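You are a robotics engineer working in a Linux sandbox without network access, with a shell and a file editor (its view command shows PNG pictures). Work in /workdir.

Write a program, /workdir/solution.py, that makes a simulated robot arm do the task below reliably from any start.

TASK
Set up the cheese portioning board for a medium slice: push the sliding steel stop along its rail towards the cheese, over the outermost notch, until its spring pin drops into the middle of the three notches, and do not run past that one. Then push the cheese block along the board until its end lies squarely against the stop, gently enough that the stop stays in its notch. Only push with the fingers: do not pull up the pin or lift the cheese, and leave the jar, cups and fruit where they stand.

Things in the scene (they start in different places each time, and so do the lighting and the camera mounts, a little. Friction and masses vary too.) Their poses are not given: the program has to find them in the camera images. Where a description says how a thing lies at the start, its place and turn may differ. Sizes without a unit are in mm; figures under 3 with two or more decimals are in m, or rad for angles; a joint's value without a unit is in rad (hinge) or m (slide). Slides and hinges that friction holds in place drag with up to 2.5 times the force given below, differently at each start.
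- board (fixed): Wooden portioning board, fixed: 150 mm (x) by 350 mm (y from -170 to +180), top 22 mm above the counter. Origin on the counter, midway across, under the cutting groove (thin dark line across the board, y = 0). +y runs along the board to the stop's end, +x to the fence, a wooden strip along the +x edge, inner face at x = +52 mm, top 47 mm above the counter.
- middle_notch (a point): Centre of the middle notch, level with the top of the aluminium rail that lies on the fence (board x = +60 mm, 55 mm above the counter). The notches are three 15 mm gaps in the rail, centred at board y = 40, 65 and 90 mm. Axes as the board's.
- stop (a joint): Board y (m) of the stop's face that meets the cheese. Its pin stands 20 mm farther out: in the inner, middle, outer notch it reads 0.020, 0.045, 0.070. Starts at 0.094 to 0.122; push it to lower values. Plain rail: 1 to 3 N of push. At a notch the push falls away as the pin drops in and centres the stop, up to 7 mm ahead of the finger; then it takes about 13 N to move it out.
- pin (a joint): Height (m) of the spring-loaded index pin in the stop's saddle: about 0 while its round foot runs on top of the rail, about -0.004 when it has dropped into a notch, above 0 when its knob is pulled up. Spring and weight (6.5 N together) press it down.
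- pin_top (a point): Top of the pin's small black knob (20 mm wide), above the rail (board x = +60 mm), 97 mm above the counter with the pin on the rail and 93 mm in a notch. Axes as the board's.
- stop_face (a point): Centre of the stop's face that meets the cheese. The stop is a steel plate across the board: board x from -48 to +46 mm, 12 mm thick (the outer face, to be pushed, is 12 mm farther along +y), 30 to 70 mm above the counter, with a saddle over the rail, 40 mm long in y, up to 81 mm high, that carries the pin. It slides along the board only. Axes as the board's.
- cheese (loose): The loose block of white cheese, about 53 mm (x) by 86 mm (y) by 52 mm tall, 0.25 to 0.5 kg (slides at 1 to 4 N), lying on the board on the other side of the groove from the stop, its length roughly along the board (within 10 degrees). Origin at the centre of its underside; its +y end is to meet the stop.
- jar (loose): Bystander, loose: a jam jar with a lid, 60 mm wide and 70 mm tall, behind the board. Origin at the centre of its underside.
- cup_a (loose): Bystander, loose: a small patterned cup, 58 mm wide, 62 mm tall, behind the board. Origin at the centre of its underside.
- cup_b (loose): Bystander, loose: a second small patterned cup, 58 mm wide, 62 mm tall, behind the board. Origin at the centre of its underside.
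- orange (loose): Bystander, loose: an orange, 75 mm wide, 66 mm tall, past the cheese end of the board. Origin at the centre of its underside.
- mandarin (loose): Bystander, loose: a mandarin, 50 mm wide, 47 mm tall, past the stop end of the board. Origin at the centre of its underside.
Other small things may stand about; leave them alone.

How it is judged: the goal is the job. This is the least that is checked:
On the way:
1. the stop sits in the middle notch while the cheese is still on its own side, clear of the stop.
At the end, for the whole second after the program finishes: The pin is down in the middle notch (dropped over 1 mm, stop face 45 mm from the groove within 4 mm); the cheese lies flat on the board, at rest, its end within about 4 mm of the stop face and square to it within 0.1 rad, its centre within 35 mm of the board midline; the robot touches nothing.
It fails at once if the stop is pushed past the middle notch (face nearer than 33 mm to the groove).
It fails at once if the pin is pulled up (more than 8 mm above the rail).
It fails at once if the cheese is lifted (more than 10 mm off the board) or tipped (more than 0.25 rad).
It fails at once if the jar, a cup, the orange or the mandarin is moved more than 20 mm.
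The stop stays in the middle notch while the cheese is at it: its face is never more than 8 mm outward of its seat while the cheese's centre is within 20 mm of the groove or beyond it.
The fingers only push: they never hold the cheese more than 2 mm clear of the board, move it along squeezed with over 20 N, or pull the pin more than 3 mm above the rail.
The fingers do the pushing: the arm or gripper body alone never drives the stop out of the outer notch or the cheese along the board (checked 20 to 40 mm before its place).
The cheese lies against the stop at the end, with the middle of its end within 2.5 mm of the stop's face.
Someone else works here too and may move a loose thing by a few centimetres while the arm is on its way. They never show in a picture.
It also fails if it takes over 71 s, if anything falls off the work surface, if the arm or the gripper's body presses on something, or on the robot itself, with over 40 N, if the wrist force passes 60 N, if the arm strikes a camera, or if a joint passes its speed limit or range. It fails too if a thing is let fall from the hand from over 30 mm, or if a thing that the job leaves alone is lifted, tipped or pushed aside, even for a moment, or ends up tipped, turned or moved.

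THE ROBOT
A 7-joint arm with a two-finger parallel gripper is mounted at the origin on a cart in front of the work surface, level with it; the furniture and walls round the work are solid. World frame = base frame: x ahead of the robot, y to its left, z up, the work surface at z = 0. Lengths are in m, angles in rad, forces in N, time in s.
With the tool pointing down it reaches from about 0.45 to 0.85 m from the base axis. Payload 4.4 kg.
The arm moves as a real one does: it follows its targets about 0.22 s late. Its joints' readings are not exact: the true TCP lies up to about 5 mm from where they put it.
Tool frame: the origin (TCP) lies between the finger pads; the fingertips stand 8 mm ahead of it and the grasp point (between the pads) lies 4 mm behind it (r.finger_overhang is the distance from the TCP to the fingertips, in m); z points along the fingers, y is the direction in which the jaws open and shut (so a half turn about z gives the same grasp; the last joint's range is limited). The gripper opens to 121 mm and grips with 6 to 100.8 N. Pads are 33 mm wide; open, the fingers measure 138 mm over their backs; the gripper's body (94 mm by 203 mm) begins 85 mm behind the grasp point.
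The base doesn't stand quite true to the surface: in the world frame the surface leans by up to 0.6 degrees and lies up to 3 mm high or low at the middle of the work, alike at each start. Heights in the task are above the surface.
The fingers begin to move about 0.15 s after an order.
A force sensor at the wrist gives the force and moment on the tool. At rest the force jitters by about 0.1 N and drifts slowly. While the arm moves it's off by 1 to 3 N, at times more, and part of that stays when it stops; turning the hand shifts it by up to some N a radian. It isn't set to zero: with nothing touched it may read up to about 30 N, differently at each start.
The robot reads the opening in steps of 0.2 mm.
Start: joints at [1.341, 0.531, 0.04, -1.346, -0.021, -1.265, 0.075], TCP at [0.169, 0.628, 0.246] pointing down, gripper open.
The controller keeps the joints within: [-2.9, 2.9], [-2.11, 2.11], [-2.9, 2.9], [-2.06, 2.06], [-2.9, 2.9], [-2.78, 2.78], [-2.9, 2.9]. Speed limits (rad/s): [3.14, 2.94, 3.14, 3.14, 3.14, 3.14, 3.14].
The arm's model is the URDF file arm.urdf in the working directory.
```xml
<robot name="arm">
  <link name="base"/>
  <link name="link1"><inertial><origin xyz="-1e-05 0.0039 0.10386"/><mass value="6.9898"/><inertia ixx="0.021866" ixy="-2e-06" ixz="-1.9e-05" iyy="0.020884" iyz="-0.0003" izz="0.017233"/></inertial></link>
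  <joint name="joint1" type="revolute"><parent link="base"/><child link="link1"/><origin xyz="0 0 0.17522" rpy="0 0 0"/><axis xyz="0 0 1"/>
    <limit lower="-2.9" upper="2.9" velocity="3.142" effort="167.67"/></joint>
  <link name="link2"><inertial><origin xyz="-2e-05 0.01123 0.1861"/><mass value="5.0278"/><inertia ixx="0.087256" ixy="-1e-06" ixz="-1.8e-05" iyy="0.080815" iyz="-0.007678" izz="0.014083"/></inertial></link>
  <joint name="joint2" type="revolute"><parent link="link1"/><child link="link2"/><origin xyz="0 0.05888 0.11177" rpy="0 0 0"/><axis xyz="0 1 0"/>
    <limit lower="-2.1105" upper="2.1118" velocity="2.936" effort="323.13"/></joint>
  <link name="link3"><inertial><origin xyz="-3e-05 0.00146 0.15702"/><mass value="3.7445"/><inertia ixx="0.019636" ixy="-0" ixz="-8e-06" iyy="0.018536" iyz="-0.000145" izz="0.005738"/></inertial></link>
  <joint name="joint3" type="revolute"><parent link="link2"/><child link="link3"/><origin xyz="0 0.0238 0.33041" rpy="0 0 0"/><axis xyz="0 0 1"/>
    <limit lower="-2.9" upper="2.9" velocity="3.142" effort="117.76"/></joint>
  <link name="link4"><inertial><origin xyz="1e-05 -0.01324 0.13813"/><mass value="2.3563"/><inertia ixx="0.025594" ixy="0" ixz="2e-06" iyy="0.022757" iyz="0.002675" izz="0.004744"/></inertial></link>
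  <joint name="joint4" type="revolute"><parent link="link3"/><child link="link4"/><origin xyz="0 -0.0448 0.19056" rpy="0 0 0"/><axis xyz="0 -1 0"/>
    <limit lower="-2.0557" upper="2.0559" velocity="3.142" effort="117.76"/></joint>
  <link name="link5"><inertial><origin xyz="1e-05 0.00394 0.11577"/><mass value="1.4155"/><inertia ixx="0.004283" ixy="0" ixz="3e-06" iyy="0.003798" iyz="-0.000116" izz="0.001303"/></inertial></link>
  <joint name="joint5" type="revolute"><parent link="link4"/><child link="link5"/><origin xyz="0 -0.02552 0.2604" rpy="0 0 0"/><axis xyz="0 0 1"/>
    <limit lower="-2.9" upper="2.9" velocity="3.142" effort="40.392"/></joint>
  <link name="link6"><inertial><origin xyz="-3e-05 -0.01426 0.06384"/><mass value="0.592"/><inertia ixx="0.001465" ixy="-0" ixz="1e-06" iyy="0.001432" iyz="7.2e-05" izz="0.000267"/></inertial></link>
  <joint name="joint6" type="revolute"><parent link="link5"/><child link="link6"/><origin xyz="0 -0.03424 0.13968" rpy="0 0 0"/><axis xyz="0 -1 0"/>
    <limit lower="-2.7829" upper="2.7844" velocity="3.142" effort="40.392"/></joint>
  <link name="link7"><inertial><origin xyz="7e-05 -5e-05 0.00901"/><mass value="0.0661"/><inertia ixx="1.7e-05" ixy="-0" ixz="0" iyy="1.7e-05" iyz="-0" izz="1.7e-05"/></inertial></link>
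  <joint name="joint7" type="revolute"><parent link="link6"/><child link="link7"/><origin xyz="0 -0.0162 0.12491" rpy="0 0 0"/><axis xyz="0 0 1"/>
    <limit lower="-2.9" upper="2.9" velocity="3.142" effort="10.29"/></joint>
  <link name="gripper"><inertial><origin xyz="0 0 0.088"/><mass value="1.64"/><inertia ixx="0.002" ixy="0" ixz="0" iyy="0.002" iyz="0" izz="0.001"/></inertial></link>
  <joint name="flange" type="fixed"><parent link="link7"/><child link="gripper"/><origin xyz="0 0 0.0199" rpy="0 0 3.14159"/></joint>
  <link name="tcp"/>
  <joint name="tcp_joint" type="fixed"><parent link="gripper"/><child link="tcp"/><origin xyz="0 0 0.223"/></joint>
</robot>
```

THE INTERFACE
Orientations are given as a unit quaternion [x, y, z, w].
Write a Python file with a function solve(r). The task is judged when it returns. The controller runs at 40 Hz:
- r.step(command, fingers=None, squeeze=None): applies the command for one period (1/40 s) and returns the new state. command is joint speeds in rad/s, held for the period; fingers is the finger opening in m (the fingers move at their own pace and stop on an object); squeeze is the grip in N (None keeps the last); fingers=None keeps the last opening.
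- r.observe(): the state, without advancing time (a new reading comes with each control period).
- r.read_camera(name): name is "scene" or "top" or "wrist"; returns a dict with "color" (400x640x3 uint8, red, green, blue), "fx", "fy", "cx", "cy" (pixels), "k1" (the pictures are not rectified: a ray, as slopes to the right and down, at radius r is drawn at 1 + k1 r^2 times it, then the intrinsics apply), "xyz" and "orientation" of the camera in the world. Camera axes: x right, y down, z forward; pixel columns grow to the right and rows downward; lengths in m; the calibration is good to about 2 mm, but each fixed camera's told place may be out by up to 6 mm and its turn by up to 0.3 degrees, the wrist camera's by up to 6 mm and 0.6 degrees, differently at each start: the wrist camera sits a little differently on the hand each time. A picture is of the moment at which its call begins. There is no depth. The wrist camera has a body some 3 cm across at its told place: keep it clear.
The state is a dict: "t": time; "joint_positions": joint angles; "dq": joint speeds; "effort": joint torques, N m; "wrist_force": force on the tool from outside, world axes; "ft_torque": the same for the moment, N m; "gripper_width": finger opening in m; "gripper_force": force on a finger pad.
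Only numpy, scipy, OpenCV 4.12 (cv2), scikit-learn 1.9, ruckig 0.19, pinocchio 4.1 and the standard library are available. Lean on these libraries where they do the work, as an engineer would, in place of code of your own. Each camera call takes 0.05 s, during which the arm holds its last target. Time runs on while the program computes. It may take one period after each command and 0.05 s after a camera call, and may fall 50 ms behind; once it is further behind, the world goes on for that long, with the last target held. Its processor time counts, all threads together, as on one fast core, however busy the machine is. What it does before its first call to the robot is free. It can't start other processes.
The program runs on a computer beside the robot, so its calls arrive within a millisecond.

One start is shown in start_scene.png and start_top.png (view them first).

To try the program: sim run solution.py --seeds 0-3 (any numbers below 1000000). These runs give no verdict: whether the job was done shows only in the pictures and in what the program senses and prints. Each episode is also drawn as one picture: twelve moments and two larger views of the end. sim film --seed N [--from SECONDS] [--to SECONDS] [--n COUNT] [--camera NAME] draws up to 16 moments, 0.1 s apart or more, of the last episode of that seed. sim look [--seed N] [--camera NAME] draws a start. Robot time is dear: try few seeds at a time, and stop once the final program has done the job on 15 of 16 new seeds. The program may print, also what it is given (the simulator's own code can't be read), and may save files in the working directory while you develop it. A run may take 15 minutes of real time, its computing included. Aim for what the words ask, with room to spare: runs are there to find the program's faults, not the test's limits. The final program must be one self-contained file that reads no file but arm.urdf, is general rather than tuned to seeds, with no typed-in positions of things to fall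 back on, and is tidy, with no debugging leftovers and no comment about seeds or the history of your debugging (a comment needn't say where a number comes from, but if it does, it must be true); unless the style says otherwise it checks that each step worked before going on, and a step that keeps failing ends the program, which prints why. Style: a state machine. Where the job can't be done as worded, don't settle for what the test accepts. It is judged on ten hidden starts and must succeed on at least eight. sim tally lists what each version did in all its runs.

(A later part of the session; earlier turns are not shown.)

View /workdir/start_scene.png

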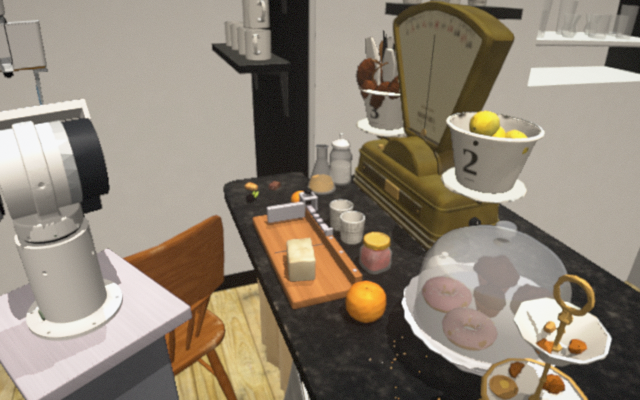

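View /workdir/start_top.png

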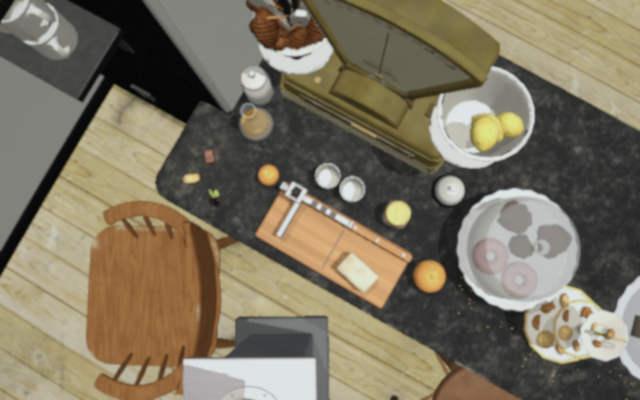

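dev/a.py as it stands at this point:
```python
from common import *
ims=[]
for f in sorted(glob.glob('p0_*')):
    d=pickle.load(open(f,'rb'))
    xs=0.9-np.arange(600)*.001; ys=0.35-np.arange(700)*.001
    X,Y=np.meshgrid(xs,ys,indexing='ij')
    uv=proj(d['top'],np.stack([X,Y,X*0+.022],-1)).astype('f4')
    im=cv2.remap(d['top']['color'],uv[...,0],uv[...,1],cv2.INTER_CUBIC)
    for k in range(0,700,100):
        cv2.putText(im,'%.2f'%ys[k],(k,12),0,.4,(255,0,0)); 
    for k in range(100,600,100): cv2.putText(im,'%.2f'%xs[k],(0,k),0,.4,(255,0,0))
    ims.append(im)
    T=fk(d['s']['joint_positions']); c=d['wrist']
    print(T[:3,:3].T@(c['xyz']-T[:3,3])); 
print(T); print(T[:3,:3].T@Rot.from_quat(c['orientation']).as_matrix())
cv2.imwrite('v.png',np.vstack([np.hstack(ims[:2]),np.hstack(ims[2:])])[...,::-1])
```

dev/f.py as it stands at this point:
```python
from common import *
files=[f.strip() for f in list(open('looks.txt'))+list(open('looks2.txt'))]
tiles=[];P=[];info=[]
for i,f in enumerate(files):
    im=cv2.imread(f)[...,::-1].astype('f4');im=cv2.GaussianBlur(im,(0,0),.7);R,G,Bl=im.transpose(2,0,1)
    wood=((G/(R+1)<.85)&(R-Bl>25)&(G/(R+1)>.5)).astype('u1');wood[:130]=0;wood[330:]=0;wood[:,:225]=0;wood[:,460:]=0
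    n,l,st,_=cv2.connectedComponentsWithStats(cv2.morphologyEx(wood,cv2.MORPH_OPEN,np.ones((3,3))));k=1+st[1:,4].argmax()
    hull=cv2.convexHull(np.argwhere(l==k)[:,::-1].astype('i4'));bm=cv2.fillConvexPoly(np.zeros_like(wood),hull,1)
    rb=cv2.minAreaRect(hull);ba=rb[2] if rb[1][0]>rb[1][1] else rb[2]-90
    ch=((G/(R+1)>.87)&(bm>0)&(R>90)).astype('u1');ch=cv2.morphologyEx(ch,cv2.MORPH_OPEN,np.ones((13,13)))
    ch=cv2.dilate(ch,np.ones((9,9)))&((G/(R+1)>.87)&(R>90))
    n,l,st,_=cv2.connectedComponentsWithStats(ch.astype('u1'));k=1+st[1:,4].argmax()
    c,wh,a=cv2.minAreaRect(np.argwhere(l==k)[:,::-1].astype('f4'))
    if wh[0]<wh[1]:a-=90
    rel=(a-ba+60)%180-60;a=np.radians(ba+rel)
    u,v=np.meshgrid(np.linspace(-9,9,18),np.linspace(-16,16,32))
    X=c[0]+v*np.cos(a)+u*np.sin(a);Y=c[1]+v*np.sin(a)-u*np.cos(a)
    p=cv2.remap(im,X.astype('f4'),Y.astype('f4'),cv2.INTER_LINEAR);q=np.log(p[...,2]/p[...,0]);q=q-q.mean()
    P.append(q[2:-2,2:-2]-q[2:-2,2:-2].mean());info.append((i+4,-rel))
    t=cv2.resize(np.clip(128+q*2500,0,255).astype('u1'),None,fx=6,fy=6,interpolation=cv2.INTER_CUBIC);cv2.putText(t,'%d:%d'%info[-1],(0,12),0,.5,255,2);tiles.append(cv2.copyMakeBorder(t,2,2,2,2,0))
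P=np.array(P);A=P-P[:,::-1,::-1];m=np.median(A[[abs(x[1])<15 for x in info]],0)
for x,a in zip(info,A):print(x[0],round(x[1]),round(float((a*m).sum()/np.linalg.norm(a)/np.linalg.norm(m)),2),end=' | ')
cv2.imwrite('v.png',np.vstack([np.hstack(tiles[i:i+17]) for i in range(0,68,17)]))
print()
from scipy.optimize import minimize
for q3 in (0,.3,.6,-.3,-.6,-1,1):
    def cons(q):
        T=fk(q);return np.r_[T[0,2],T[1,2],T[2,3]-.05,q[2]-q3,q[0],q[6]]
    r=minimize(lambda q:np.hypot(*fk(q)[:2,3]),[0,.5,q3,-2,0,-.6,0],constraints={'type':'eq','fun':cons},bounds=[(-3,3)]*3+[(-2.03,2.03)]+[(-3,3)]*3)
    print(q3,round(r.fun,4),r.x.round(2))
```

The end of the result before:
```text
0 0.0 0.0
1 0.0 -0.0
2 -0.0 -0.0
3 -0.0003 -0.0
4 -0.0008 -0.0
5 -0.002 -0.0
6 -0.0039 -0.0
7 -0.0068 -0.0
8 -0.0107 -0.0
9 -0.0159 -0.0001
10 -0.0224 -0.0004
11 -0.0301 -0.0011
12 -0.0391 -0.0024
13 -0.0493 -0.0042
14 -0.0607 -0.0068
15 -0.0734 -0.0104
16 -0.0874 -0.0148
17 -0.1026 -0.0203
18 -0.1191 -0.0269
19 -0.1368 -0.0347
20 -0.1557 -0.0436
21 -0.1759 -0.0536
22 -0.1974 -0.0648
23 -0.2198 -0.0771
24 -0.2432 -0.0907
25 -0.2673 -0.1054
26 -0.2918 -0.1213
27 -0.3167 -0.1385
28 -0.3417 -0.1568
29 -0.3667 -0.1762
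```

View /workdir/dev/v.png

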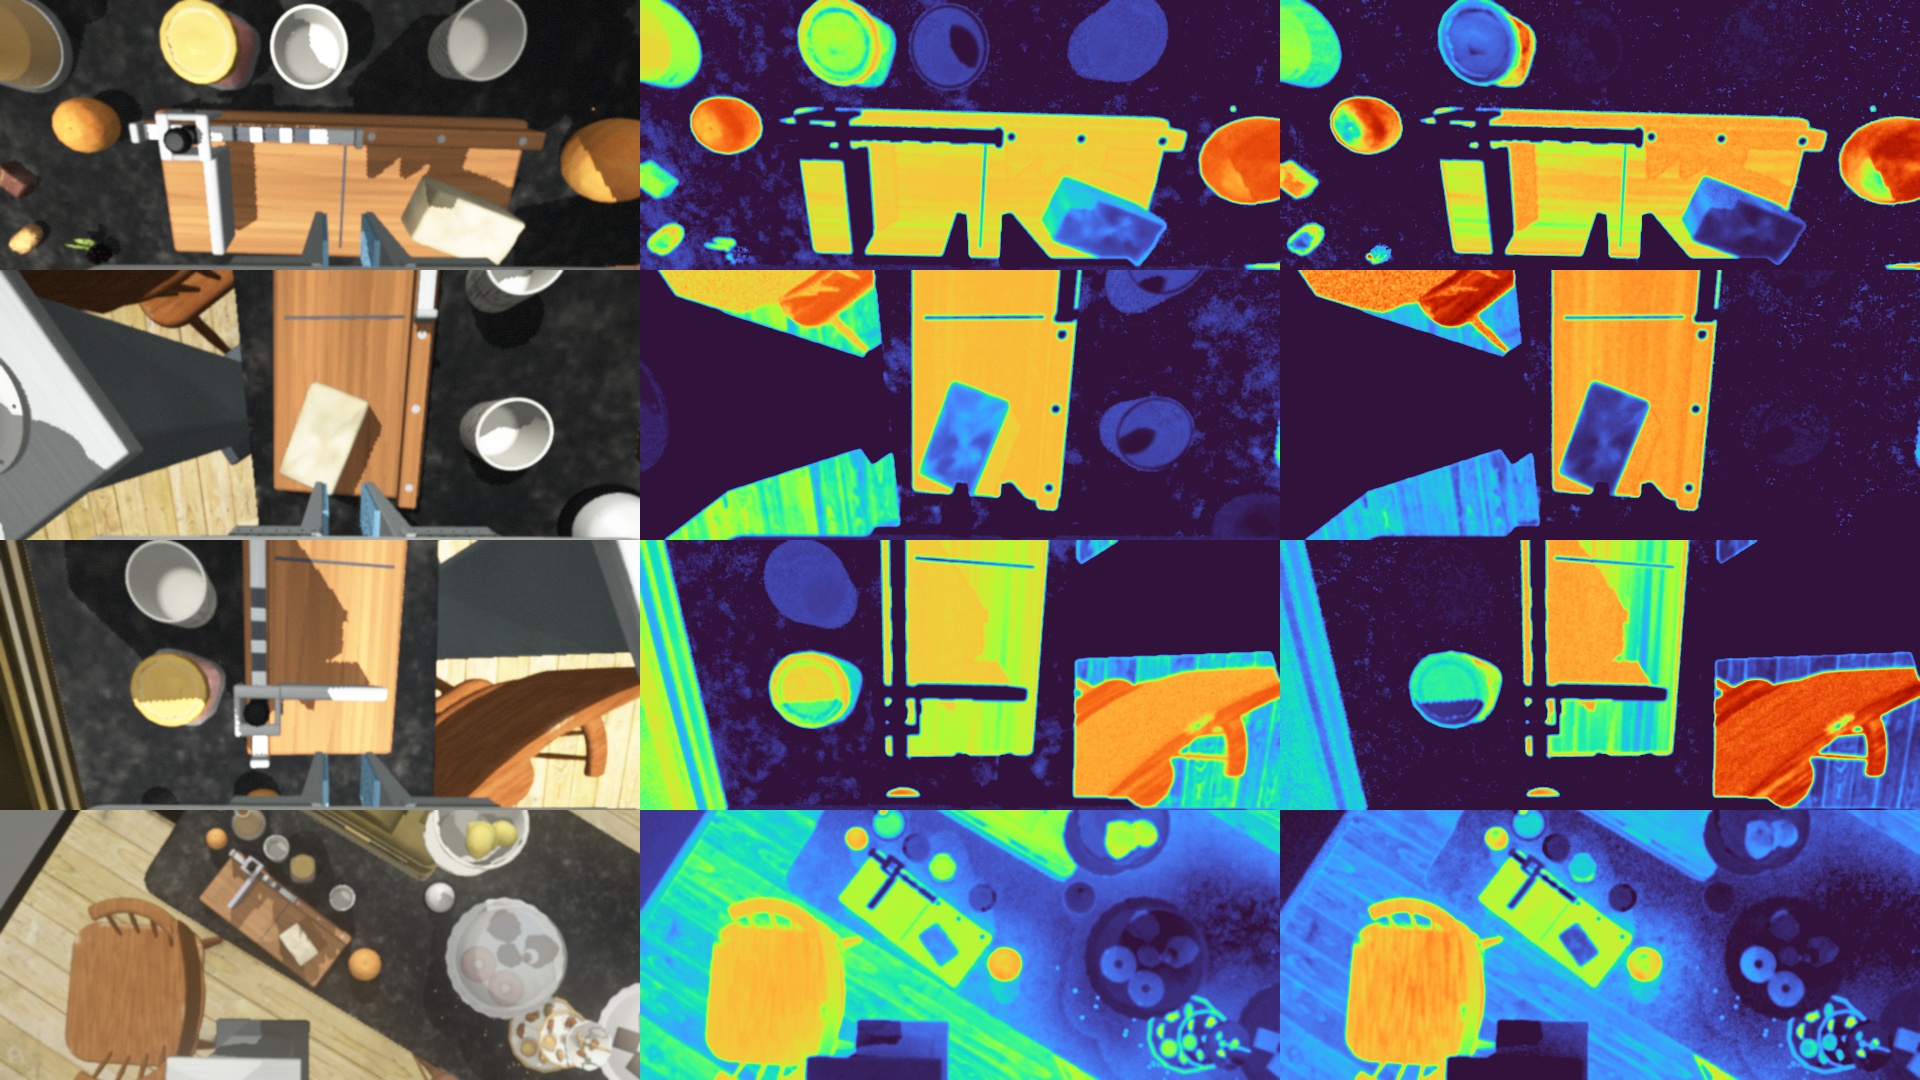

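```bash
cd /workdir/dev; cat > h.py <<'E'
exec(open('f.py').read().split("P=np.array(P)")[0])
P=np.array(P);A=P-P[:,::-1,::-1];m=np.median(A[[abs(x[1])<15 for x in info]],0)
s=np.sign((A*m).sum((1,2)));T=(A*s[:,None,None]).mean(0)
# rows run from +y to -y, columns from -x to +x ; 28x14 cells of about 2.3 mm
small=cv2.resize(T,(4,8),interpolation=cv2.INTER_AREA);print(np.round(small/abs(small).max()*9).astype(int), abs(small).max())
a=np.array([cv2.resize(x,(4,8),interpolation=cv2.INTER_AREA) for x in A]);c=(a*small).sum((1,2))/np.linalg.norm(a,axis=(1,2))/np.linalg.norm(small);print(np.sort(c*s).round(2)[:10])
E
python h.py
cd /workdir; cat > solution.py <<'E'
"""Set the cheese board's stop to the middle notch, then push the cheese up to it.

The top camera finds the board; the wrist camera then measures the board, the stop and the
cheese before and after every push, and the wrist force tells when a push has arrived.
The jaws never close on anything: they keep a set opening and push with an edge or a pad.

A hand "place" is (x, y, height of the fingertips, yaw) with the fingers pointing down; at yaw 0
the wrist camera is on the +x side and the jaws open along y. A cheese pose is (x, y, yaw), with
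yaw 0 when its +y end faces the stop. Both are in the board's frame unless said otherwise.
"""
from collections import Counter, deque
from enum import Enum, auto
from itertools import product

import cv2
import numpy as np
import pinocchio as pin
from ruckig import InputParameter, Ruckig, Trajectory
from scipy.ndimage import map_coordinates
from scipy.optimize import least_squares
from scipy.spatial.transform import Rotation

# Sizes of things (m).
BOARD_LOW, BOARD_HIGH = np.array([-0.075, -0.170, 0.0]), np.array([0.075, 0.180, 0.022])
BOARD_TOP = BOARD_HIGH[2]
FENCE_X = 0.052
STOP_LOW, STOP_HIGH = np.array([-0.048, 0.0, 0.030]), np.array([0.046, 0.012, 0.070])
MIDDLE_SEAT, OUTER_SEAT = 0.045, 0.070
CHEESE_WIDTH, CHEESE_LENGTH, CHEESE_HEIGHT = 0.053, 0.086, 0.052
CHEESE_HIGH = np.array([CHEESE_WIDTH / 2, CHEESE_LENGTH / 2, BOARD_TOP + CHEESE_HEIGHT])
CHEESE_LOW = np.array([-CHEESE_WIDTH / 2, -CHEESE_LENGTH / 2, BOARD_TOP])
CHEESE_RADIUS = np.hypot(CHEESE_WIDTH, CHEESE_LENGTH) / 2
ORANGE_RADIUS, ORANGE_HEIGHT = 0.0375, 0.066
PAD_WIDTH, FINGER_THICKNESS, FULL_OPENING = 0.033, 0.012, 0.120

# The cheese's top is mottled. This is how much whiter each cell of its +y half is than the cell
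# opposite it through the centre; rows run from the +y end inwards, columns from -x to +x.
CHEESE_MOTTLING = np.array([[0, 0, 0, 0], [0, 0, 0, 0], [0, 0, 0, 0], [0, 0, 0, 0]], float)

# How the hand works.
PERIOD = 1 / 40
ELBOW_SWIVEL = -1.0     # joint 3; lets the upright hand come close to the base
JOINT_MARGIN = 0.02
PUSH_OPENING = 0.024    # both finger edges fit on the cheese's end
JAW_FORCE = 15.0
LOOK_HEIGHT = 0.140     # fingertips well above everything on and beside the board
HOVER_HEIGHT = 0.095    # fingertips above the cheese and the stop's plate
STOP_PUSH_HEIGHT = 0.045
CHEESE_PUSH_HEIGHT = 0.040
STRADDLE_HEIGHT = 0.056  # above the fence
STANDOFF = 0.008        # gap between a finger and a thing while the hand comes down
LANE_X = -0.010         # where the cheese can turn without touching the fence
BUMP_FORCE = 6.0
TIME_LIMIT = 67.0
MAX_TRIES = 4


class StepFailed(Exception):
    """A step did not work; the state machine decides whether to try again."""


def wrap(angle):
    return (angle + np.pi) % (2 * np.pi) - np.pi


def smoothstep(u):
    u = np.clip(u, 0.0, 1.0)
    return u * u * (3 - 2 * u)


def turned(points, yaw):
    """Points (x, y) turned about the origin."""
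    c, s = np.cos(yaw), np.sin(yaw)
    return np.asarray(points) @ np.array([[c, s], [-s, c]])


def placed(points, pose):
    """Points (x, y, z) of a thing that lies at pose (x, y, yaw)."""
    return np.concatenate([turned(points[..., :2], pose[2]) + pose[:2], points[..., 2:]], axis=-1)


def transform(xyz, rotation):
    matrix = np.eye(4)
    matrix[:3, :3], matrix[:3, 3] = rotation, xyz
    return matrix


def box_corners(low, high):
    return np.array(list(product(*zip(low, high))))


def box_distance(x, y, half_x, half_y):
    """Distance from a centred rectangle, negative inside."""
    dx, dy = np.abs(x) - half_x, np.abs(y) - half_y
    return np.hypot(np.maximum(dx, 0), np.maximum(dy, 0)) + np.minimum(np.maximum(dx, dy), 0)


# ---------------------------------------------------------------------------- vision

class View:
    """One picture. `camera` is the camera's pose in the frame in which points are given."""

    def __init__(self, shot):
        self.shot = shot
        self.told = transform(shot["xyz"], Rotation.from_quat(shot["orientation"]).as_matrix())
        self.camera = self.told
        self.colour = cv2.GaussianBlur(shot["color"].astype(np.float32), (0, 0), 0.7)
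        red, green, blue = cv2.split(self.colour)
        # High on wood and fruit, low on cheese, steel and counter, in light and shade alike.
        self.warmth = (2 * red - green - blue) / (red + 15)
        self.visible = np.ones(red.shape, np.uint8)

    def project(self, points, camera=None):
        camera = self.camera if camera is None else camera
        local = (points - camera[:3, 3]) @ camera[:3, :3]
        slopes = local[..., :2] / local[..., 2:]
        slopes = slopes * (1 + self.shot["k1"] * np.sum(slopes ** 2, axis=-1, keepdims=True))
        return slopes * [self.shot["fx"], self.shot["fy"]] + [self.shot["cx"], self.shot["cy"]]

    def cover(self, corners, margin=0, camera=None):
        """Mask of the pixels that a convex thing covers, grown by `margin` pixels."""
        hull = cv2.convexHull(np.round(self.project(corners, camera)).astype(np.int32))
        mask = cv2.fillConvexPoly(np.zeros_like(self.visible), hull, 1)
        return cv2.polylines(mask, [hull], True, 1, 2 * margin + 1)

    def hide_gripper(self, camera_on_hand, opening):
        body = box_corners([0.0, -0.3, -0.095], [0.048, 0.3, -0.078])
        self.visible[int(self.project(body, camera_on_hand)[:, 1].min()) - 6:] = 0
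        for side in (-1, 1):
            finger = box_corners([-PAD_WIDTH / 2, side * opening / 2, -0.085],
                                 [PAD_WIDTH / 2, side * (opening / 2 + FINGER_THICKNESS), 0.008])
            self.visible[self.cover(finger, 9, camera_on_hand) > 0] = 0

    @staticmethod
    def sample(image, pixels):
        return map_coordinates(image, [pixels[..., 1], pixels[..., 0]], order=1, output=float)

    def plan(self, image, xs, ys, height):
        """The image redrawn on a level plane, indexed by [x, y]."""
        points = np.stack(np.meshgrid(xs, ys, [height], indexing="ij"), axis=-1)[:, :, 0]
        pixels = self.project(points).astype(np.float32)
        return cv2.remap(image.astype(np.float32), pixels, None, cv2.INTER_LINEAR)

    def outline(self, low, high, pose=np.zeros(3)):
        """Points on a box's outline as seen from here, in its own frame, and their outward normals."""
        eye = self.camera[:3, 3]
        eye = np.append(turned(eye[:2] - pose[:2], -pose[2]), eye[2])
        facing, bounds = (eye < low, eye > high), (low, high)
        points, directions = [], []
        for axis, i, j in product(range(3), (0, 1), (0, 1)):
            a, b = (axis + 1) % 3, (axis + 2) % 3
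            if facing[i][a] != facing[j][b]:
                along = np.arange(low[axis] + 0.006, high[axis] - 0.005, 0.004)
                edge = np.empty((len(along), 3))
                edge[:, axis], edge[:, a], edge[:, b] = along, bounds[i][a], bounds[j][b]
                points.append(edge)
                directions.append(np.tile(np.eye(3)[axis], (len(along), 1)))
        points, directions = np.vstack(points), np.vstack(directions)
        pixels = self.project(placed(points, pose))
        normals = (self.project(placed(points + 0.001 * directions, pose)) - pixels) @ [[0, 1], [-1, 0]]
        outward = pixels - self.project(placed((low + high) / 2, pose))
        normals *= np.sign(np.sum(normals * outward, axis=1, keepdims=True))
        return points, normals / np.linalg.norm(normals, axis=1, keepdims=True)

    def profiles(self, pixels, normals, reach):
        """Pixels at half-pixel steps along each normal, and whether they are all in view."""
        steps = np.arange(-reach - 3, reach + 3.25, 0.5)
        line = pixels[:, None] + steps[:, None] * normals[:, None]
        return line, self.sample(self.visible, line).min(axis=1) > 0.99

    def find_edges(self, pixels, normals, reach, rise):
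        """Where the warmth steps by at least `rise` (signed) along each normal, within `reach` pixels."""
        line, in_view = self.profiles(pixels, normals, reach)
        warmth = self.sample(self.warmth, line)
        step = (warmth[:, 12:] + warmth[:, 9:-3] - warmth[:, :-12] - warmth[:, 3:-9]) / (2 * rise)
        rows, best = np.arange(len(line)), np.argmax(step, axis=1)
        # The warmth marks which edge it is; the colour gradient places it.
        colour = np.stack([self.sample(channel, line) for channel in cv2.split(self.colour)], axis=-1)
        gradient = np.linalg.norm(np.gradient(colour, axis=1), axis=-1)
        near = np.abs(np.arange(line.shape[1]) - (best[:, None] + 6)) <= 4
        weights = (gradient * near) ** 4 + 1e-9
        edges = np.einsum("ij,ijk->ik", weights / weights.sum(axis=1, keepdims=True), line)
        return edges, in_view & (step[rows, best] > 1)

    def find_lines(self, pixels, normals, reach):
        """Where a thin grey line on wood crosses each normal."""
        line, in_view = self.profiles(pixels, normals, reach)
        warmth = self.sample(self.warmth, line)
        dip = np.maximum(np.minimum(warmth[:, 12:], warmth[:, :-12]) - warmth[:, 6:-6], 0)
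        weights = dip ** 4 + 1e-12
        centres = np.einsum("ij,ijk->ik", weights / weights.sum(axis=1, keepdims=True), line[:, 6:-6])
        return centres, in_view & (dip.max(axis=1) > 0.1)


def match_shape(plan, xs, ys, distance, size, yaws, rim):
    """Pose (x, y, yaw) and contrast of the shape that is highest inside and lowest around."""
    cell = xs[1] - xs[0]
    count = int((size + rim) / cell) + 1
    offsets = np.arange(-count, count + 1) * cell
    grid = np.stack(np.meshgrid(offsets, offsets, indexing="ij"), axis=-1)
    best = (None, -np.inf)
    for yaw in yaws:
        d = distance(*np.moveaxis(turned(grid, -yaw), -1, 0))
        inside, around = (d < 0) & (d > -2 * rim), (d > 0) & (d < rim)
        kernel = (inside / inside.sum() - around / around.sum()).astype(np.float32)
        score = cv2.filter2D(plan, -1, kernel, borderType=cv2.BORDER_CONSTANT)
        i, j = np.unravel_index(np.argmax(score), score.shape)
        if score[i, j] > best[1]:
            best = (np.array([xs[i], ys[j], yaw]), score[i, j])
    return best


def search_board(view):
    """Rough world pose (x, y, yaw) of the board: a wooden rectangle anywhere in the arm's reach."""
    xs, ys = np.arange(0.1, 0.95, 0.005), np.arange(-0.7, 0.7, 0.005)
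    plan = view.plan(np.clip(view.warmth, 0.2, 0.7), xs, ys, BOARD_TOP)
    centre, half = (BOARD_HIGH + BOARD_LOW) / 2, (BOARD_HIGH - BOARD_LOW) / 2
    pose, contrast = match_shape(plan, xs, ys, lambda x, y: box_distance(x, y, *half[:2]),
                                 np.hypot(*half[:2]), np.radians(np.arange(-90, 90, 3)), 0.015)
    if contrast < 0.12:
        raise StepFailed("the board is not in the top picture")
    rail = np.linspace([0.060, 0.010, 0.055], [0.060, 0.170, 0.055], 30)
    poses = [np.append(pose[:2] - turned(centre[:2], yaw), yaw) for yaw in (pose[2], wrap(pose[2] + np.pi))]
    return min(poses, key=lambda p: view.sample(view.warmth, view.project(placed(rail, p))).mean())


class BoardFilter:
    """Iterated Kalman filter for the board's world pose and the error of the camera's told pose.

    Pictures taken with the hand at different yaws separate the two.
    State: board x, y, z, yaw, pitch, roll; camera shift (3) and turn (3).
    """

    PIXEL_NOISE = 2.5
    DRIFT = np.array([0.0008] * 3 + [0.002] * 3 + [0.0] * 6)  # the arm's error changes as it moves

    def __init__(self, pose):
        self.state = np.array([pose[0], pose[1], 0.0, pose[2]] + [0.0] * 8)
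        self.covariance = np.diag(np.square([0.01, 0.01, 0.003, 0.02] + [0.007] * 2 + [0.0035] * 3 + [0.006] * 3))

    def frame(self, state=None):
        state = self.state if state is None else state
        return transform(state[:3], pin.rpy.rpyToMatrix(state[5], state[4], state[3]))

    def mount(self, state=None):
        state = self.state if state is None else state
        return transform(state[6:9], pin.exp3(state[9:]))

    def camera(self, view, state):
        return np.linalg.solve(self.frame(state), view.told @ self.mount(state))

    def features(self, view, reach):
        """Points of the board's free edges and groove, where they were seen, and their normals."""
        points, normals = view.outline(BOARD_LOW, BOARD_HIGH)
        free = points[:, 0] < 0.035
        points, normals = points[free], normals[free]
        edges, found = view.find_edges(view.project(points), normals, reach, -0.3)
        groove = np.linspace([-0.055, 0.0, BOARD_TOP], [0.040, 0.0, BOARD_TOP], 24)
        across = view.project(groove + [0.0, 0.001, 0.0]) - view.project(groove)
        across /= np.linalg.norm(across, axis=1, keepdims=True)
        lines, seen = view.find_lines(view.project(groove), across, reach)
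        keep = np.concatenate([found, seen])
        return [np.vstack(pair)[keep] for pair in ((points, groove), (edges, lines), (normals, across))]

    def update(self, view, reaches):
        """Fit the picture and leave `view` working in the board's frame."""
        whiten = np.linalg.cholesky(np.linalg.inv(self.covariance + np.diag(self.DRIFT ** 2))).T
        state = self.state
        for reach in reaches:
            view.camera = self.camera(view, state)
            points, pixels, normals = self.features(view, reach)
            if len(points) < 20:
                raise StepFailed("too little of the board is in the picture")

            def misses(x):
                return np.sum((view.project(points, self.camera(view, x)) - pixels) * normals, axis=1)

            def residuals(x):
                miss = misses(x)
                softened = miss / (1 + (miss / (0.3 * reach)) ** 2) ** 0.25
                return np.concatenate([softened / self.PIXEL_NOISE, whiten @ (x - self.state)])

            fit = least_squares(residuals, state, x_scale=0.01, xtol=1e-4, ftol=1e-3)
            state = fit.x
        if np.median(np.abs(misses(state))) > 1.0:
            raise StepFailed("the board's edges do not fit the picture")
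        self.state, self.covariance = state, np.linalg.inv(fit.jac.T @ fit.jac)
        view.camera = self.camera(view, state)


def fit_box(view, low, high, pose, free, reaches, rise, name):
    """Refine the `free` parts of the pose of a box that is seen against wood."""
    pose = np.array(pose, float)
    for reach in reaches:
        points, normals = view.outline(low, high, pose)
        edges, found = view.find_edges(view.project(placed(points, pose)), normals, reach, rise)
        if found.sum() < 12:
            raise StepFailed(f"too little of the {name} is in the picture")
        points, normals, edges, start = points[found], normals[found], edges[found], pose[free]

        def residuals(x):
            pose[free] = x
            misses = np.sum((view.project(placed(points, pose)) - edges) * normals, axis=1)
            return np.concatenate([misses, 10 * (x - start)])

        fit = least_squares(residuals, start, loss="soft_l1", f_scale=0.2 * reach, x_scale=0.01)
        pose[free] = fit.x
    if np.median(np.abs(fit.fun)) > 1.5:
        raise StepFailed(f"the {name}'s outline does not fit the picture")
    return pose


def measure_stop(view):
    """Board y of the stop's face."""
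    faces, xs = np.arange(0.010, 0.135, 0.001), np.linspace(-0.040, 0.030, 15)
    top = view.plan(np.where(view.visible, view.warmth, 1.0), xs, faces + STOP_HIGH[1] / 2, STOP_HIGH[2])
    grey = np.convolve(np.maximum(0.4 - top.mean(axis=0), 0), np.ones(11), "same")
    pose = [0.0, faces[np.argmax(grey)], 0.0]
    return fit_box(view, STOP_LOW, STOP_HIGH, pose, [1], (14, 6, 3), 0.4, "stop")[1]


def measure_cheese(view, stop, guess=None):
    """Pose of the cheese; its yaw is good only to a half turn."""
    if guess is None:
        lane = view.cover(box_corners(BOARD_LOW + [0.003, 0.003, BOARD_TOP], [FENCE_X, stop + 0.01, BOARD_TOP]))
        plate = view.cover(box_corners(STOP_LOW, STOP_HIGH) + [0.0, stop, 0.0], 2)
        known = (lane > 0) & (plate == 0) & (view.visible > 0)
        wood = np.percentile(view.warmth[known], 70)
        paleness = np.clip((0.62 * wood - view.warmth) / (0.15 * wood), -1, 1) * known
        xs, ys = np.arange(-0.110, 0.090, 0.003), np.arange(-0.210, 0.080, 0.003)
        guess, contrast = match_shape(view.plan(paleness, xs, ys, CHEESE_HIGH[2] - 0.010), xs, ys,
                                      lambda x, y: box_distance(x, y, *CHEESE_HIGH[:2]),
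                                      CHEESE_RADIUS, np.radians(np.arange(-90, 90, 6)), 0.014)
        if contrast < 0.7:
            raise StepFailed("the cheese is not on the board")
    return fit_box(view, CHEESE_LOW, CHEESE_HIGH, guess, [0, 1, 2], (8, 4, 3), 0.22, "cheese")


def mottling_match(view, cheese):
    """Near +1 if the cheese's +y end is where its pose says, near -1 if it is the other end."""
    x, y = np.meshgrid(np.linspace(-0.016, 0.016, 16), np.linspace(0.032, -0.032, 32))
    pixels = view.project(placed(np.stack([x, y, np.full_like(x, CHEESE_HIGH[2])], axis=-1), cheese))
    red, _, blue = cv2.split(view.colour + 1)
    cells = cv2.resize(view.sample(np.log(blue / red), pixels), (4, 8), interpolation=cv2.INTER_AREA)
    pattern = (cells - cells[::-1, ::-1])[:4]
    return np.sum(pattern * CHEESE_MOTTLING) / (np.linalg.norm(pattern) * np.linalg.norm(CHEESE_MOTTLING) + 1e-9)


def measure_orange(view):
    """Board (x, y) of the orange, or None if it is nowhere near the board's end."""
    board = view.cover(box_corners(BOARD_LOW, BOARD_HIGH), 2)
    fence = view.cover(box_corners([FENCE_X, BOARD_LOW[1], BOARD_TOP], [0.070, 0.0, 0.047]), 2)
    known = (board == 0) & (fence == 0) & (view.visible > 0)
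    xs, ys = np.arange(-0.120, 0.180, 0.002), np.arange(-0.340, -0.150, 0.002)
    plan = view.plan(np.clip((view.warmth - 0.55) / 0.15, -1, 1) * known, xs, ys, ORANGE_HEIGHT / 2)
    pose, contrast = match_shape(plan, xs, ys, lambda x, y: np.hypot(x, y) - ORANGE_RADIUS,
                                 ORANGE_RADIUS, [0.0], 0.012)
    return pose[:2] if contrast > 0.9 else None


# ---------------------------------------------------------------------------- motion

def progress(length, speed, acceleration):
    """Share of a rest-to-rest move that is done at each control period."""
    request, trajectory = InputParameter(1), Trajectory(1)
    request.current_position, request.target_position = [0.0], [length]
    request.max_velocity, request.max_acceleration = [speed], [acceleration]
    request.max_jerk = [8 * acceleration]
    Ruckig(1).calculate(request, trajectory)
    times = np.arange(PERIOD, trajectory.duration + PERIOD, PERIOD)
    return [trajectory.at_time(min(t, trajectory.duration))[0][0] / length for t in times]


class Arm:
    """Moves the upright hand. Places here are in the world frame; yaw is not wrapped."""

    TURN_RADIUS = 0.12  # a turn of the hand is timed like a move at this distance from its axis

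    def __init__(self, robot):
        self.robot = robot
        self.model = pin.buildModelFromUrdf("arm.urdf")
        self.data, self.tcp = self.model.createData(), self.model.getFrameId("tcp")
        self.state = robot.observe()
        self.target = np.array(self.state["joint_positions"])
        self.place = None
        self.forces = deque(maxlen=6)
        self.zero = np.zeros(3)

    def pose(self, joints):
        pin.framesForwardKinematics(self.model, self.data, np.asarray(joints))
        return self.data.oMf[self.tcp].homogeneous

    def solve(self, place, seed):
        """Joint angles for a place, or None if it is out of reach."""
        rotation = pin.rpy.rpyToMatrix(np.pi, 0.0, place[3])
        xyz = place[:3] + [0.0, 0.0, self.robot.finger_overhang]
        joints = seed.copy()
        for _ in range(40):
            pose = self.pose(joints)
            error = np.concatenate([xyz - pose[:3, 3], pin.log3(rotation @ pose[:3, :3].T),
                                    [ELBOW_SWIVEL - joints[2]]])
            if np.abs(error).max() < 1e-6:
                room = np.minimum(joints - self.model.lowerPositionLimit, self.model.upperPositionLimit - joints)
                return joints if room.min() > JOINT_MARGIN else None
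            jacobian = pin.computeFrameJacobian(self.model, self.data, joints, self.tcp, pin.LOCAL_WORLD_ALIGNED)
            change = np.linalg.solve(np.vstack([jacobian, np.eye(7)[2]]), error)
            joints += change * min(1.0, 0.3 / np.abs(change).max())
        return None

    def wrist_room(self, place):
        """How far the last joint would be from its limit at a place; negative if out of reach."""
        joints = self.solve(place, self.target - np.eye(7)[6] * (place[3] - self.place[3]))
        return -1.0 if joints is None else self.model.upperPositionLimit[6] - abs(joints[6])

    def send(self, joints):
        self.state = self.robot.step((joints - self.target) / PERIOD)
        self.target = joints
        self.forces.append(self.state["wrist_force"])

    def rest(self, seconds):
        for _ in range(round(seconds / PERIOD)):
            self.send(self.target)

    def set_opening(self, opening):
        self.state = self.robot.step(np.zeros(7), fingers=opening, squeeze=JAW_FORCE)

    def await_opening(self, opening):
        self.set_opening(opening)
        for _ in range(round(2.5 / PERIOD)):
            if abs(self.state["gripper_width"] - opening) < 0.001:
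                return
            self.send(self.target)
        raise StepFailed("the jaws did not reach their opening")

    def tare(self):
        self.zero = np.mean(self.forces, axis=0)

    def force(self):
        return np.mean(list(self.forces)[-2:], axis=0) - self.zero

    def swing_to(self, place):
        """Joint-space move for the long way from the start."""
        start = self.target
        seed = start.copy()
        seed[0] += np.arctan2(place[1], place[0]) - np.arctan2(*self.pose(start)[1::-1, 3])
        goal = self.solve(place, seed)
        if goal is None:
            raise StepFailed("the board is out of reach")
        for u in progress(max(np.abs(goal - start).max(), 1e-3), 1.0, 2.0):
            self.send(start + u * (goal - start))
        self.place = place

    def follow(self, path, speed, until=None):
        """Move along path(0..1). If until() comes true, go back to where that was and return True."""
        samples = np.array([path(u) for u in np.linspace(0, 1, 21)]) * [1, 1, 1, self.TURN_RADIUS]
        length = max(20 * np.linalg.norm(np.diff(samples, axis=0), axis=1).max(), 1e-4)
        done = deque([(self.place, self.target)], maxlen=9)  # spans the arm's lag
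        for u in progress(length, speed, 0.7):
            place = path(u)
            joints = self.solve(place, self.target)
            if joints is None:
                raise StepFailed("the move leaves the arm's reach")
            self.send(joints)
            self.place = place
            done.append((place, joints))
            if until is not None and until():
                for self.place, joints in list(done)[::-2]:
                    self.send(joints)
                return True
        return False


# ---------------------------------------------------------------------------- the job

class State(Enum):
    FIND_BOARD = auto()
    SURVEY = auto()
    SET_STOP = auto()
    CHECK_STOP = auto()
    INSPECT_CHEESE = auto()
    MAKE_ROOM = auto()
    TURN_CHEESE = auto()
    PUSH_CHEESE = auto()
    SEAT_CHEESE = auto()
    VERIFY = auto()
    DONE = auto()
    FAILED = auto()


class Job:
    """The state machine. Each state's method does its step, checks it and returns the next state."""

    def __init__(self, robot):
        self.robot, self.arm = robot, Arm(robot)
        self.board = self.stop = self.cheese = self.orange = None
        # For each state: its step, and the state to go on from if the step fails.
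        self.states = {
            State.FIND_BOARD: (self.find_board, State.FIND_BOARD),
            State.SURVEY: (self.survey, State.SURVEY),
            State.SET_STOP: (self.set_stop, State.CHECK_STOP),
            State.CHECK_STOP: (self.check_stop, State.SURVEY),
            State.INSPECT_CHEESE: (self.inspect_cheese, State.INSPECT_CHEESE),
            State.MAKE_ROOM: (self.make_room, State.INSPECT_CHEESE),
            State.TURN_CHEESE: (self.turn_cheese, State.INSPECT_CHEESE),
            State.PUSH_CHEESE: (self.push_cheese, State.INSPECT_CHEESE),
            State.SEAT_CHEESE: (self.seat_cheese, State.VERIFY),
            State.VERIFY: (self.verify, State.VERIFY),
        }

    def run(self):
        state, tries, reason = State.FIND_BOARD, Counter(), "it keeps being needed again"
        while state not in (State.DONE, State.FAILED):
            tries[state] += 1
            if tries[state] > (2 * MAX_TRIES if state is State.INSPECT_CHEESE else MAX_TRIES):
                state = self.give_up(f"{state.name} keeps failing: {reason}")
                continue
            step, fallback = self.states[state]
            try:
                state = step()
            except StepFailed as failure:
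                reason = str(failure)
                self.report(f"{state.name} failed: {reason}")
                state = fallback
            except TimeoutError:
                state = self.give_up(f"out of time in {state.name}")

    def report(self, text):
        print(f"{self.arm.state['t']:5.1f} s  {text}")

    def give_up(self, reason):
        self.report(f"Giving up: {reason}")
        if self.arm.place is not None:
            start = self.arm.place
            rise = np.array([0.0, 0.0, max(HOVER_HEIGHT - start[2], 0.0), 0.0])
            self.arm.follow(lambda u: start + u * rise, 0.15)
            self.arm.rest(0.3)
        return State.FAILED

    # ---- moving and looking in the board's frame

    def to_world(self, place):
        return np.append(self.board.frame()[:3] @ np.append(place[:3], 1.0), place[3] + self.board.state[3])

    def here(self):
        local = np.linalg.solve(self.board.frame(), np.append(self.arm.place[:3], 1.0))
        return np.append(local[:3], self.arm.place[3] - self.board.state[3])

    def follow(self, path, speed, until=None):
        def watch():
            if self.arm.state["t"] > TIME_LIMIT:
                raise TimeoutError
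            return until is not None and until()

        return self.arm.follow(lambda u: self.to_world(path(u)), speed, watch)

    def move(self, place, speed=0.25, until=None):
        start = self.here()
        return self.follow(lambda u: start + u * (np.asarray(place) - start), speed, until)

    def shift(self, x=0.0, y=0.0, z=0.0, speed=0.25, until=None):
        return self.move(self.here() + [x, y, z, 0.0], speed, until)

    def travel(self, place):
        """Go up clear of the work, then across to a place above it."""
        start = self.here()
        if start[2] < HOVER_HEIGHT - 0.002:
            self.shift(z=HOVER_HEIGHT - start[2], speed=0.15)
        start = self.here()
        arch = np.array([0.0, 0.0, min(0.4 * np.linalg.norm(place[:2] - start[:2]), 0.03), 0.0])
        arch *= max(start[2], place[2]) < LOOK_HEIGHT - 0.01
        self.follow(lambda u: start + u * (np.asarray(place) - start) + 4 * u * (1 - u) * arch, 0.25)

    def lower(self, place, top):
        """Come down beside a thing, slowly where the fingers would land on it if it were misplaced."""
        self.arm.tare()
        for height, speed in ((top + 0.006, 0.08), (top - 0.006, 0.015), (place[2], 0.04)):
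            if self.move([place[0], place[1], max(height, place[2]), place[3]], speed,
                         lambda: self.arm.force()[2] > BUMP_FORCE):
                self.shift(z=0.02)
                raise StepFailed("the fingers landed on something")
        self.arm.rest(0.4)
        self.arm.tare()

    def resistance(self, direction):
        """Force against a push along +y (direction 1) or -y (direction -1)."""
        return -direction * self.arm.force() @ self.board.frame()[:3, 1]

    def look(self, reaches=(5, 3)):
        self.arm.rest(0.45)
        view = View(self.robot.read_camera("wrist"))
        hand = self.arm.pose(self.arm.state["joint_positions"])
        view.hide_gripper(np.linalg.solve(hand, view.told @ self.board.mount()), self.arm.state["gripper_width"])
        self.board.update(view, reaches)
        return view

    def track_cheese(self, view, guess=None):
        """Measure the cheese, taking its +y end to be the one nearer to where that was expected."""
        pose = measure_cheese(view, self.stop, guess)
        pose[2] = wrap(self.cheese[2] + wrap(2 * (pose[2] - self.cheese[2])) / 2)
        self.cheese = pose

    def confirm_cheese(self):
        """A last look before coming down, in case someone has moved the cheese."""
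        planned = self.cheese
        self.track_cheese(self.look(), planned)
        if np.linalg.norm(self.cheese[:2] - planned[:2]) > 0.005 or abs(wrap(self.cheese[2] - planned[2])) > 0.1:
            raise StepFailed("the cheese has moved")

    def orange_gap(self, place, opening):
        """Distance between the orange and the fingers at a place."""
        if self.orange is None:
            return np.inf
        level = np.clip((place[2] - 0.004) / (ORANGE_HEIGHT / 2) - 1, 0, 1)
        x, y = turned(self.orange - place[:2], -place[3])
        finger = box_distance(x, abs(y) - (opening + FINGER_THICKNESS) / 2, PAD_WIDTH / 2, FINGER_THICKNESS / 2)
        return finger - ORANGE_RADIUS * np.sqrt(1 - level ** 2)

    def behind_cheese(self, cheese, gap, height=CHEESE_PUSH_HEIGHT):
        """Place at which both finger edges are `gap` behind the cheese's rear end."""
        xy = cheese[:2] - turned([0.0, (CHEESE_LENGTH + PAD_WIDTH) / 2 + gap], cheese[2])
        return np.array([*xy, height, cheese[2] + np.pi / 2])

    def cheese_gap(self):
        """Distance from the middle of the cheese's front end to the stop."""
        return self.stop - self.cheese[1] - CHEESE_LENGTH / 2 * np.cos(self.cheese[2])

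    # ---- the states

    def find_board(self):
        view = View(self.robot.read_camera("top"))
        top = BoardFilter(search_board(view))
        top.update(view, (5, 3))
        self.stop = measure_stop(view)
        self.cheese = measure_cheese(view, self.stop)
        match = mottling_match(view, self.cheese)
        if match < 0:
            self.cheese[2] = wrap(self.cheese[2] + np.pi)
        self.board = BoardFilter(top.state[[0, 1, 3]])
        self.report(f"board found; cheese turned {np.degrees(self.cheese[2]):.0f} deg (mottling match {abs(match):.2f})")
        return State.SURVEY

    def survey(self):
        place = np.array([-0.035, 0.030, LOOK_HEIGHT, 0.0])
        self.arm.set_opening(PUSH_OPENING)
        if self.arm.place is None:
            self.arm.swing_to(self.to_world(place))
        else:
            self.travel(place)
        self.stop = measure_stop(self.look((20, 8, 3)))
        return self.judge_stop()

    def judge_stop(self):
        self.report(f"stop at {1000 * self.stop:.1f} mm")
        if self.stop < MIDDLE_SEAT - 0.004:
            return self.give_up("the stop is past the middle notch")
        return State.SET_STOP if self.stop > MIDDLE_SEAT + 0.0025 else State.INSPECT_CHEESE

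    def set_stop(self):
        def behind(face, height=STOP_PUSH_HEIGHT):
            return np.array([0.0, face + STOP_HIGH[1] + PAD_WIDTH / 2, height, -np.pi / 2])

        self.travel(behind(self.stop + STANDOFF, HOVER_HEIGHT))
        self.arm.await_opening(PUSH_OPENING)
        self.stop = measure_stop(self.look((10, 5, 3)))
        self.lower(behind(self.stop + STANDOFF), STOP_HIGH[2])
        for face, speed in ((OUTER_SEAT + 0.004, 0.020), (MIDDLE_SEAT + 0.005, 0.008)):
            if face < self.stop and self.move(behind(face), speed, lambda: self.resistance(-1) > 32.0):
                self.shift(y=STANDOFF)
                raise StepFailed("the stop is jammed")
        # The push has fallen away in the notch; it comes back when the finger reaches the seat.
        self.arm.rest(0.3)
        limit = max(self.resistance(-1), 0.0) + 4.0
        self.move(behind(MIDDLE_SEAT - 0.003), 0.004, lambda: self.resistance(-1) > limit)
        self.shift(y=STANDOFF, speed=0.05)
        return State.CHECK_STOP

    def check_stop(self):
        self.stop = measure_stop(self.look())
        return self.judge_stop()

    def inspect_cheese(self):
        self.travel(np.array([-0.045, self.cheese[1] - 0.015, LOOK_HEIGHT, 0.0]))
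        self.arm.set_opening(FULL_OPENING)
        view = self.look((8, 3))
        self.track_cheese(view)
        self.orange = measure_orange(view)
        x, y, yaw = self.cheese
        self.report(f"cheese at x {1000 * x:.1f}, y {1000 * y:.1f} mm, turned {np.degrees(yaw):.1f} deg")
        end_x = x - np.sin(yaw) * self.steering_length() / 2
        if abs(yaw) < 0.22 and -0.022 < end_x < 0.016:
            cramped = self.orange_gap(self.behind_cheese(self.cheese, STANDOFF), PUSH_OPENING) < 0.006
            return State.MAKE_ROOM if cramped else State.PUSH_CHEESE
        if y + CHEESE_RADIUS > self.stop - 0.005:
            return self.give_up("the cheese is askew and too near the stop to be turned")
        cramped = (self.orange is not None
                   and np.linalg.norm(self.orange - [x, y]) < CHEESE_RADIUS + ORANGE_RADIUS + 0.006)
        return State.MAKE_ROOM if cramped else State.TURN_CHEESE

    def steering_length(self):
        return np.clip(self.cheese_gap() - 0.025, 0.001, 0.070)

    def make_room(self):
        """Push the cheese away from the orange with one pad, which needs less room than two edges."""
        lengthwise = abs(np.cos(self.cheese[2])) > np.sqrt(0.5)
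        depth = CHEESE_LENGTH if lengthwise else CHEESE_WIDTH
        opening = depth + 2 * STANDOFF

        def astride():
            return np.array([*self.cheese[:2], STRADDLE_HEIGHT, wrap(4 * self.cheese[2]) / 4])

        self.arm.set_opening(opening)
        self.travel(astride() + [0.0, 0.0, HOVER_HEIGHT - STRADDLE_HEIGHT, 0.0])
        self.arm.await_opening(opening)
        self.confirm_cheese()
        place = astride()
        while self.orange_gap(place, opening) < 0.003:
            place[2] += 0.002
            if place[2] > CHEESE_HIGH[2] - 0.008:
                raise StepFailed("the orange leaves no room for a finger behind the cheese")
        self.lower(place, CHEESE_HIGH[2])
        jammed = self.shift(y=0.045, speed=0.03, until=lambda: self.resistance(1) > 12.0)
        self.shift(*turned([0.0, -0.004], place[3]), speed=0.05)
        if jammed:
            raise StepFailed("the cheese does not slide")
        self.cheese[1] += 0.045 - STANDOFF
        return State.INSPECT_CHEESE

    def plan_turn(self, play):
        """Hand yaw to start at and the cheese's turn: the shortest that the wrist's range allows."""
        x, y, yaw = self.cheese
        options = []
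        for halves, laps in product(range(-2, 3), (-1, 0, 1)):
            start, turn = yaw + np.pi / 2 + halves * np.pi, 2 * np.pi * laps - yaw
            ends = ([x, y, HOVER_HEIGHT, start], [LANE_X, y, STRADDLE_HEIGHT, start + turn + np.sign(turn) * play])
            if min(self.arm.wrist_room(self.to_world(np.array(end))) for end in ends) > 0.15:
                options.append((abs(turn) + 0.01 * abs(start), start, turn))
        if not options:
            raise StepFailed("the wrist cannot make the turn")
        return min(options)[1:]

    def turn_cheese(self):
        """Turn the cheese with the open jaws astride it, each finger pushing on one side."""
        wide, narrow = CHEESE_WIDTH + 2 * STANDOFF, CHEESE_WIDTH + 0.005
        # The angle through which the hand turns before the pads' edges meet the cheese.
        play = np.arccos(CHEESE_WIDTH / np.hypot(narrow, PAD_WIDTH)) - np.arctan2(PAD_WIDTH, narrow)
        hand_yaw, turn = self.plan_turn(play)
        planned = self.cheese
        self.arm.set_opening(wide)
        self.travel(np.array([*planned[:2], HOVER_HEIGHT, hand_yaw]))
        self.arm.await_opening(wide)
        self.confirm_cheese()
        correction = wrap(self.cheese[2] - planned[2])
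        turn -= correction
        start = np.array([*self.cheese[:2], STRADDLE_HEIGHT, hand_yaw + correction])
        self.lower(start, CHEESE_HIGH[2])
        self.arm.await_opening(narrow)
        sweep = turn + np.sign(turn) * play
        sideways = LANE_X - start[0]
        forwards = max(-0.085 - start[1], 0.0) if abs(turn) > 1.0 else 0.0
        crosswise = np.clip(1 - np.pi / 2 / max(abs(turn), 1.0), 0.25, 0.75)

        def path(u):
            # Away from the fence early in the turn; forwards while the cheese lies crosswise.
            return start + [sideways * smoothstep(u * max(abs(sweep) / 0.8, 1.0)),
                            forwards * smoothstep((u - crosswise) / 0.5 + 0.5), 0.0, sweep * u]

        speed = 0.09 if abs(turn) > 1.0 else 0.05
        jammed = self.follow(path, speed, lambda: np.linalg.norm(self.arm.force()) > 20.0)
        self.arm.rest(0.2)
        end = self.here()
        self.cheese = np.array([*end[:2], wrap(self.cheese[2] + end[3] - start[3] - np.sign(turn) * play)])
        self.arm.await_opening(wide)
        if jammed:
            raise StepFailed("the cheese jammed while turning")
        return State.INSPECT_CHEESE

    def push_cheese(self):
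        """Push the rear end with both finger edges, steering it straight, to just short of the stop."""
        self.arm.set_opening(PUSH_OPENING)
        self.travel(self.behind_cheese(self.cheese, STANDOFF, HOVER_HEIGHT))
        self.arm.await_opening(PUSH_OPENING)
        self.confirm_cheese()
        self.lower(self.behind_cheese(self.cheese, STANDOFF), CHEESE_HIGH[2])
        start, bend = self.cheese, self.steering_length()
        length = self.cheese_gap() - 0.012

        def cheese_after(distance):
            share = np.clip(distance / bend, 0.0, 1.0)
            drift = -np.sin(start[2]) * (bend * (share - share ** 2 / 2) + min(distance, 0.0))
            return np.array([start[0] + drift, start[1] + distance, start[2] * (1 - share)])

        if length > 0:
            blocked = self.follow(lambda u: self.behind_cheese(cheese_after(u * (length + STANDOFF) - STANDOFF), 0.0),
                                  0.025, lambda: self.resistance(1) > 10.0)
            if blocked:
                self.shift(y=-STANDOFF, speed=0.05)
                raise StepFailed("the cheese does not slide")
            self.cheese = cheese_after(length)
        return State.SEAT_CHEESE

    def seat_cheese(self):
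        """Creep on until the force rises above the cheese's sliding friction."""
        self.track_cheese(self.look(), self.cheese)
        gap, start = self.cheese_gap(), self.here()
        self.report(f"cheese {1000 * gap:.1f} mm from the stop, turned {np.degrees(self.cheese[2]):.1f} deg")
        contact = self.behind_cheese([self.cheese[0], self.stop - CHEESE_LENGTH / 2, 0.0], 0.0)
        contact[0] = start[0]
        self.move(contact - [0.0, 0.004, 0.0, 0.0], 0.008, lambda: self.resistance(1) > 8.0)
        sliding = np.clip(self.resistance(1), 1.0, 5.0)
        felt = self.move(contact + [0.0, 0.005, 0.0, 0.0], 0.003, lambda: self.resistance(1) > sliding + 3.0)
        self.cheese[1] += self.here()[1] - start[1]
        self.shift(y=-STANDOFF, speed=0.03)
        if not felt:
            raise StepFailed("the stop was not felt")
        return State.VERIFY

    def verify(self):
        self.travel(np.array([self.cheese[0], self.stop - 0.105, LOOK_HEIGHT, np.pi / 2]))
        view = self.look()
        self.stop = measure_stop(view)
        self.track_cheese(view, self.cheese)
        gap, (x, _, yaw) = self.cheese_gap(), self.cheese
        self.report(f"stop at {1000 * self.stop:.1f} mm; cheese {1000 * gap:.1f} mm from it, "
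                    f"at x {1000 * x:.1f} mm, turned {np.degrees(yaw):.1f} deg")
        if abs(self.stop - MIDDLE_SEAT) > 0.004:
            return self.give_up("the stop has left the middle notch")
        if gap > 0.002 or abs(yaw) > 0.06:
            return State.PUSH_CHEESE
        if abs(x) > 0.033:
            return self.give_up("the cheese is too far from the board's midline")
        self.report("Done: the stop is in the middle notch and the cheese lies against it")
        return State.DONE


def solve(r):
    Job(r).run()
E
```

```text
[[-7 -6 -9 -6]
 [-5 -4 -7 -5]
 [ 2  1 -4 -2]
 [ 5  3 -5 -2]
 [ 2  5 -3 -5]
 [ 2  4 -1 -2]
 [ 5  7  4  5]
 [ 6  9  6  7]] 0.06273332
[0.81 0.95 0.97 0.97 0.97 0.97 0.97 0.97 0.97 0.97]
```

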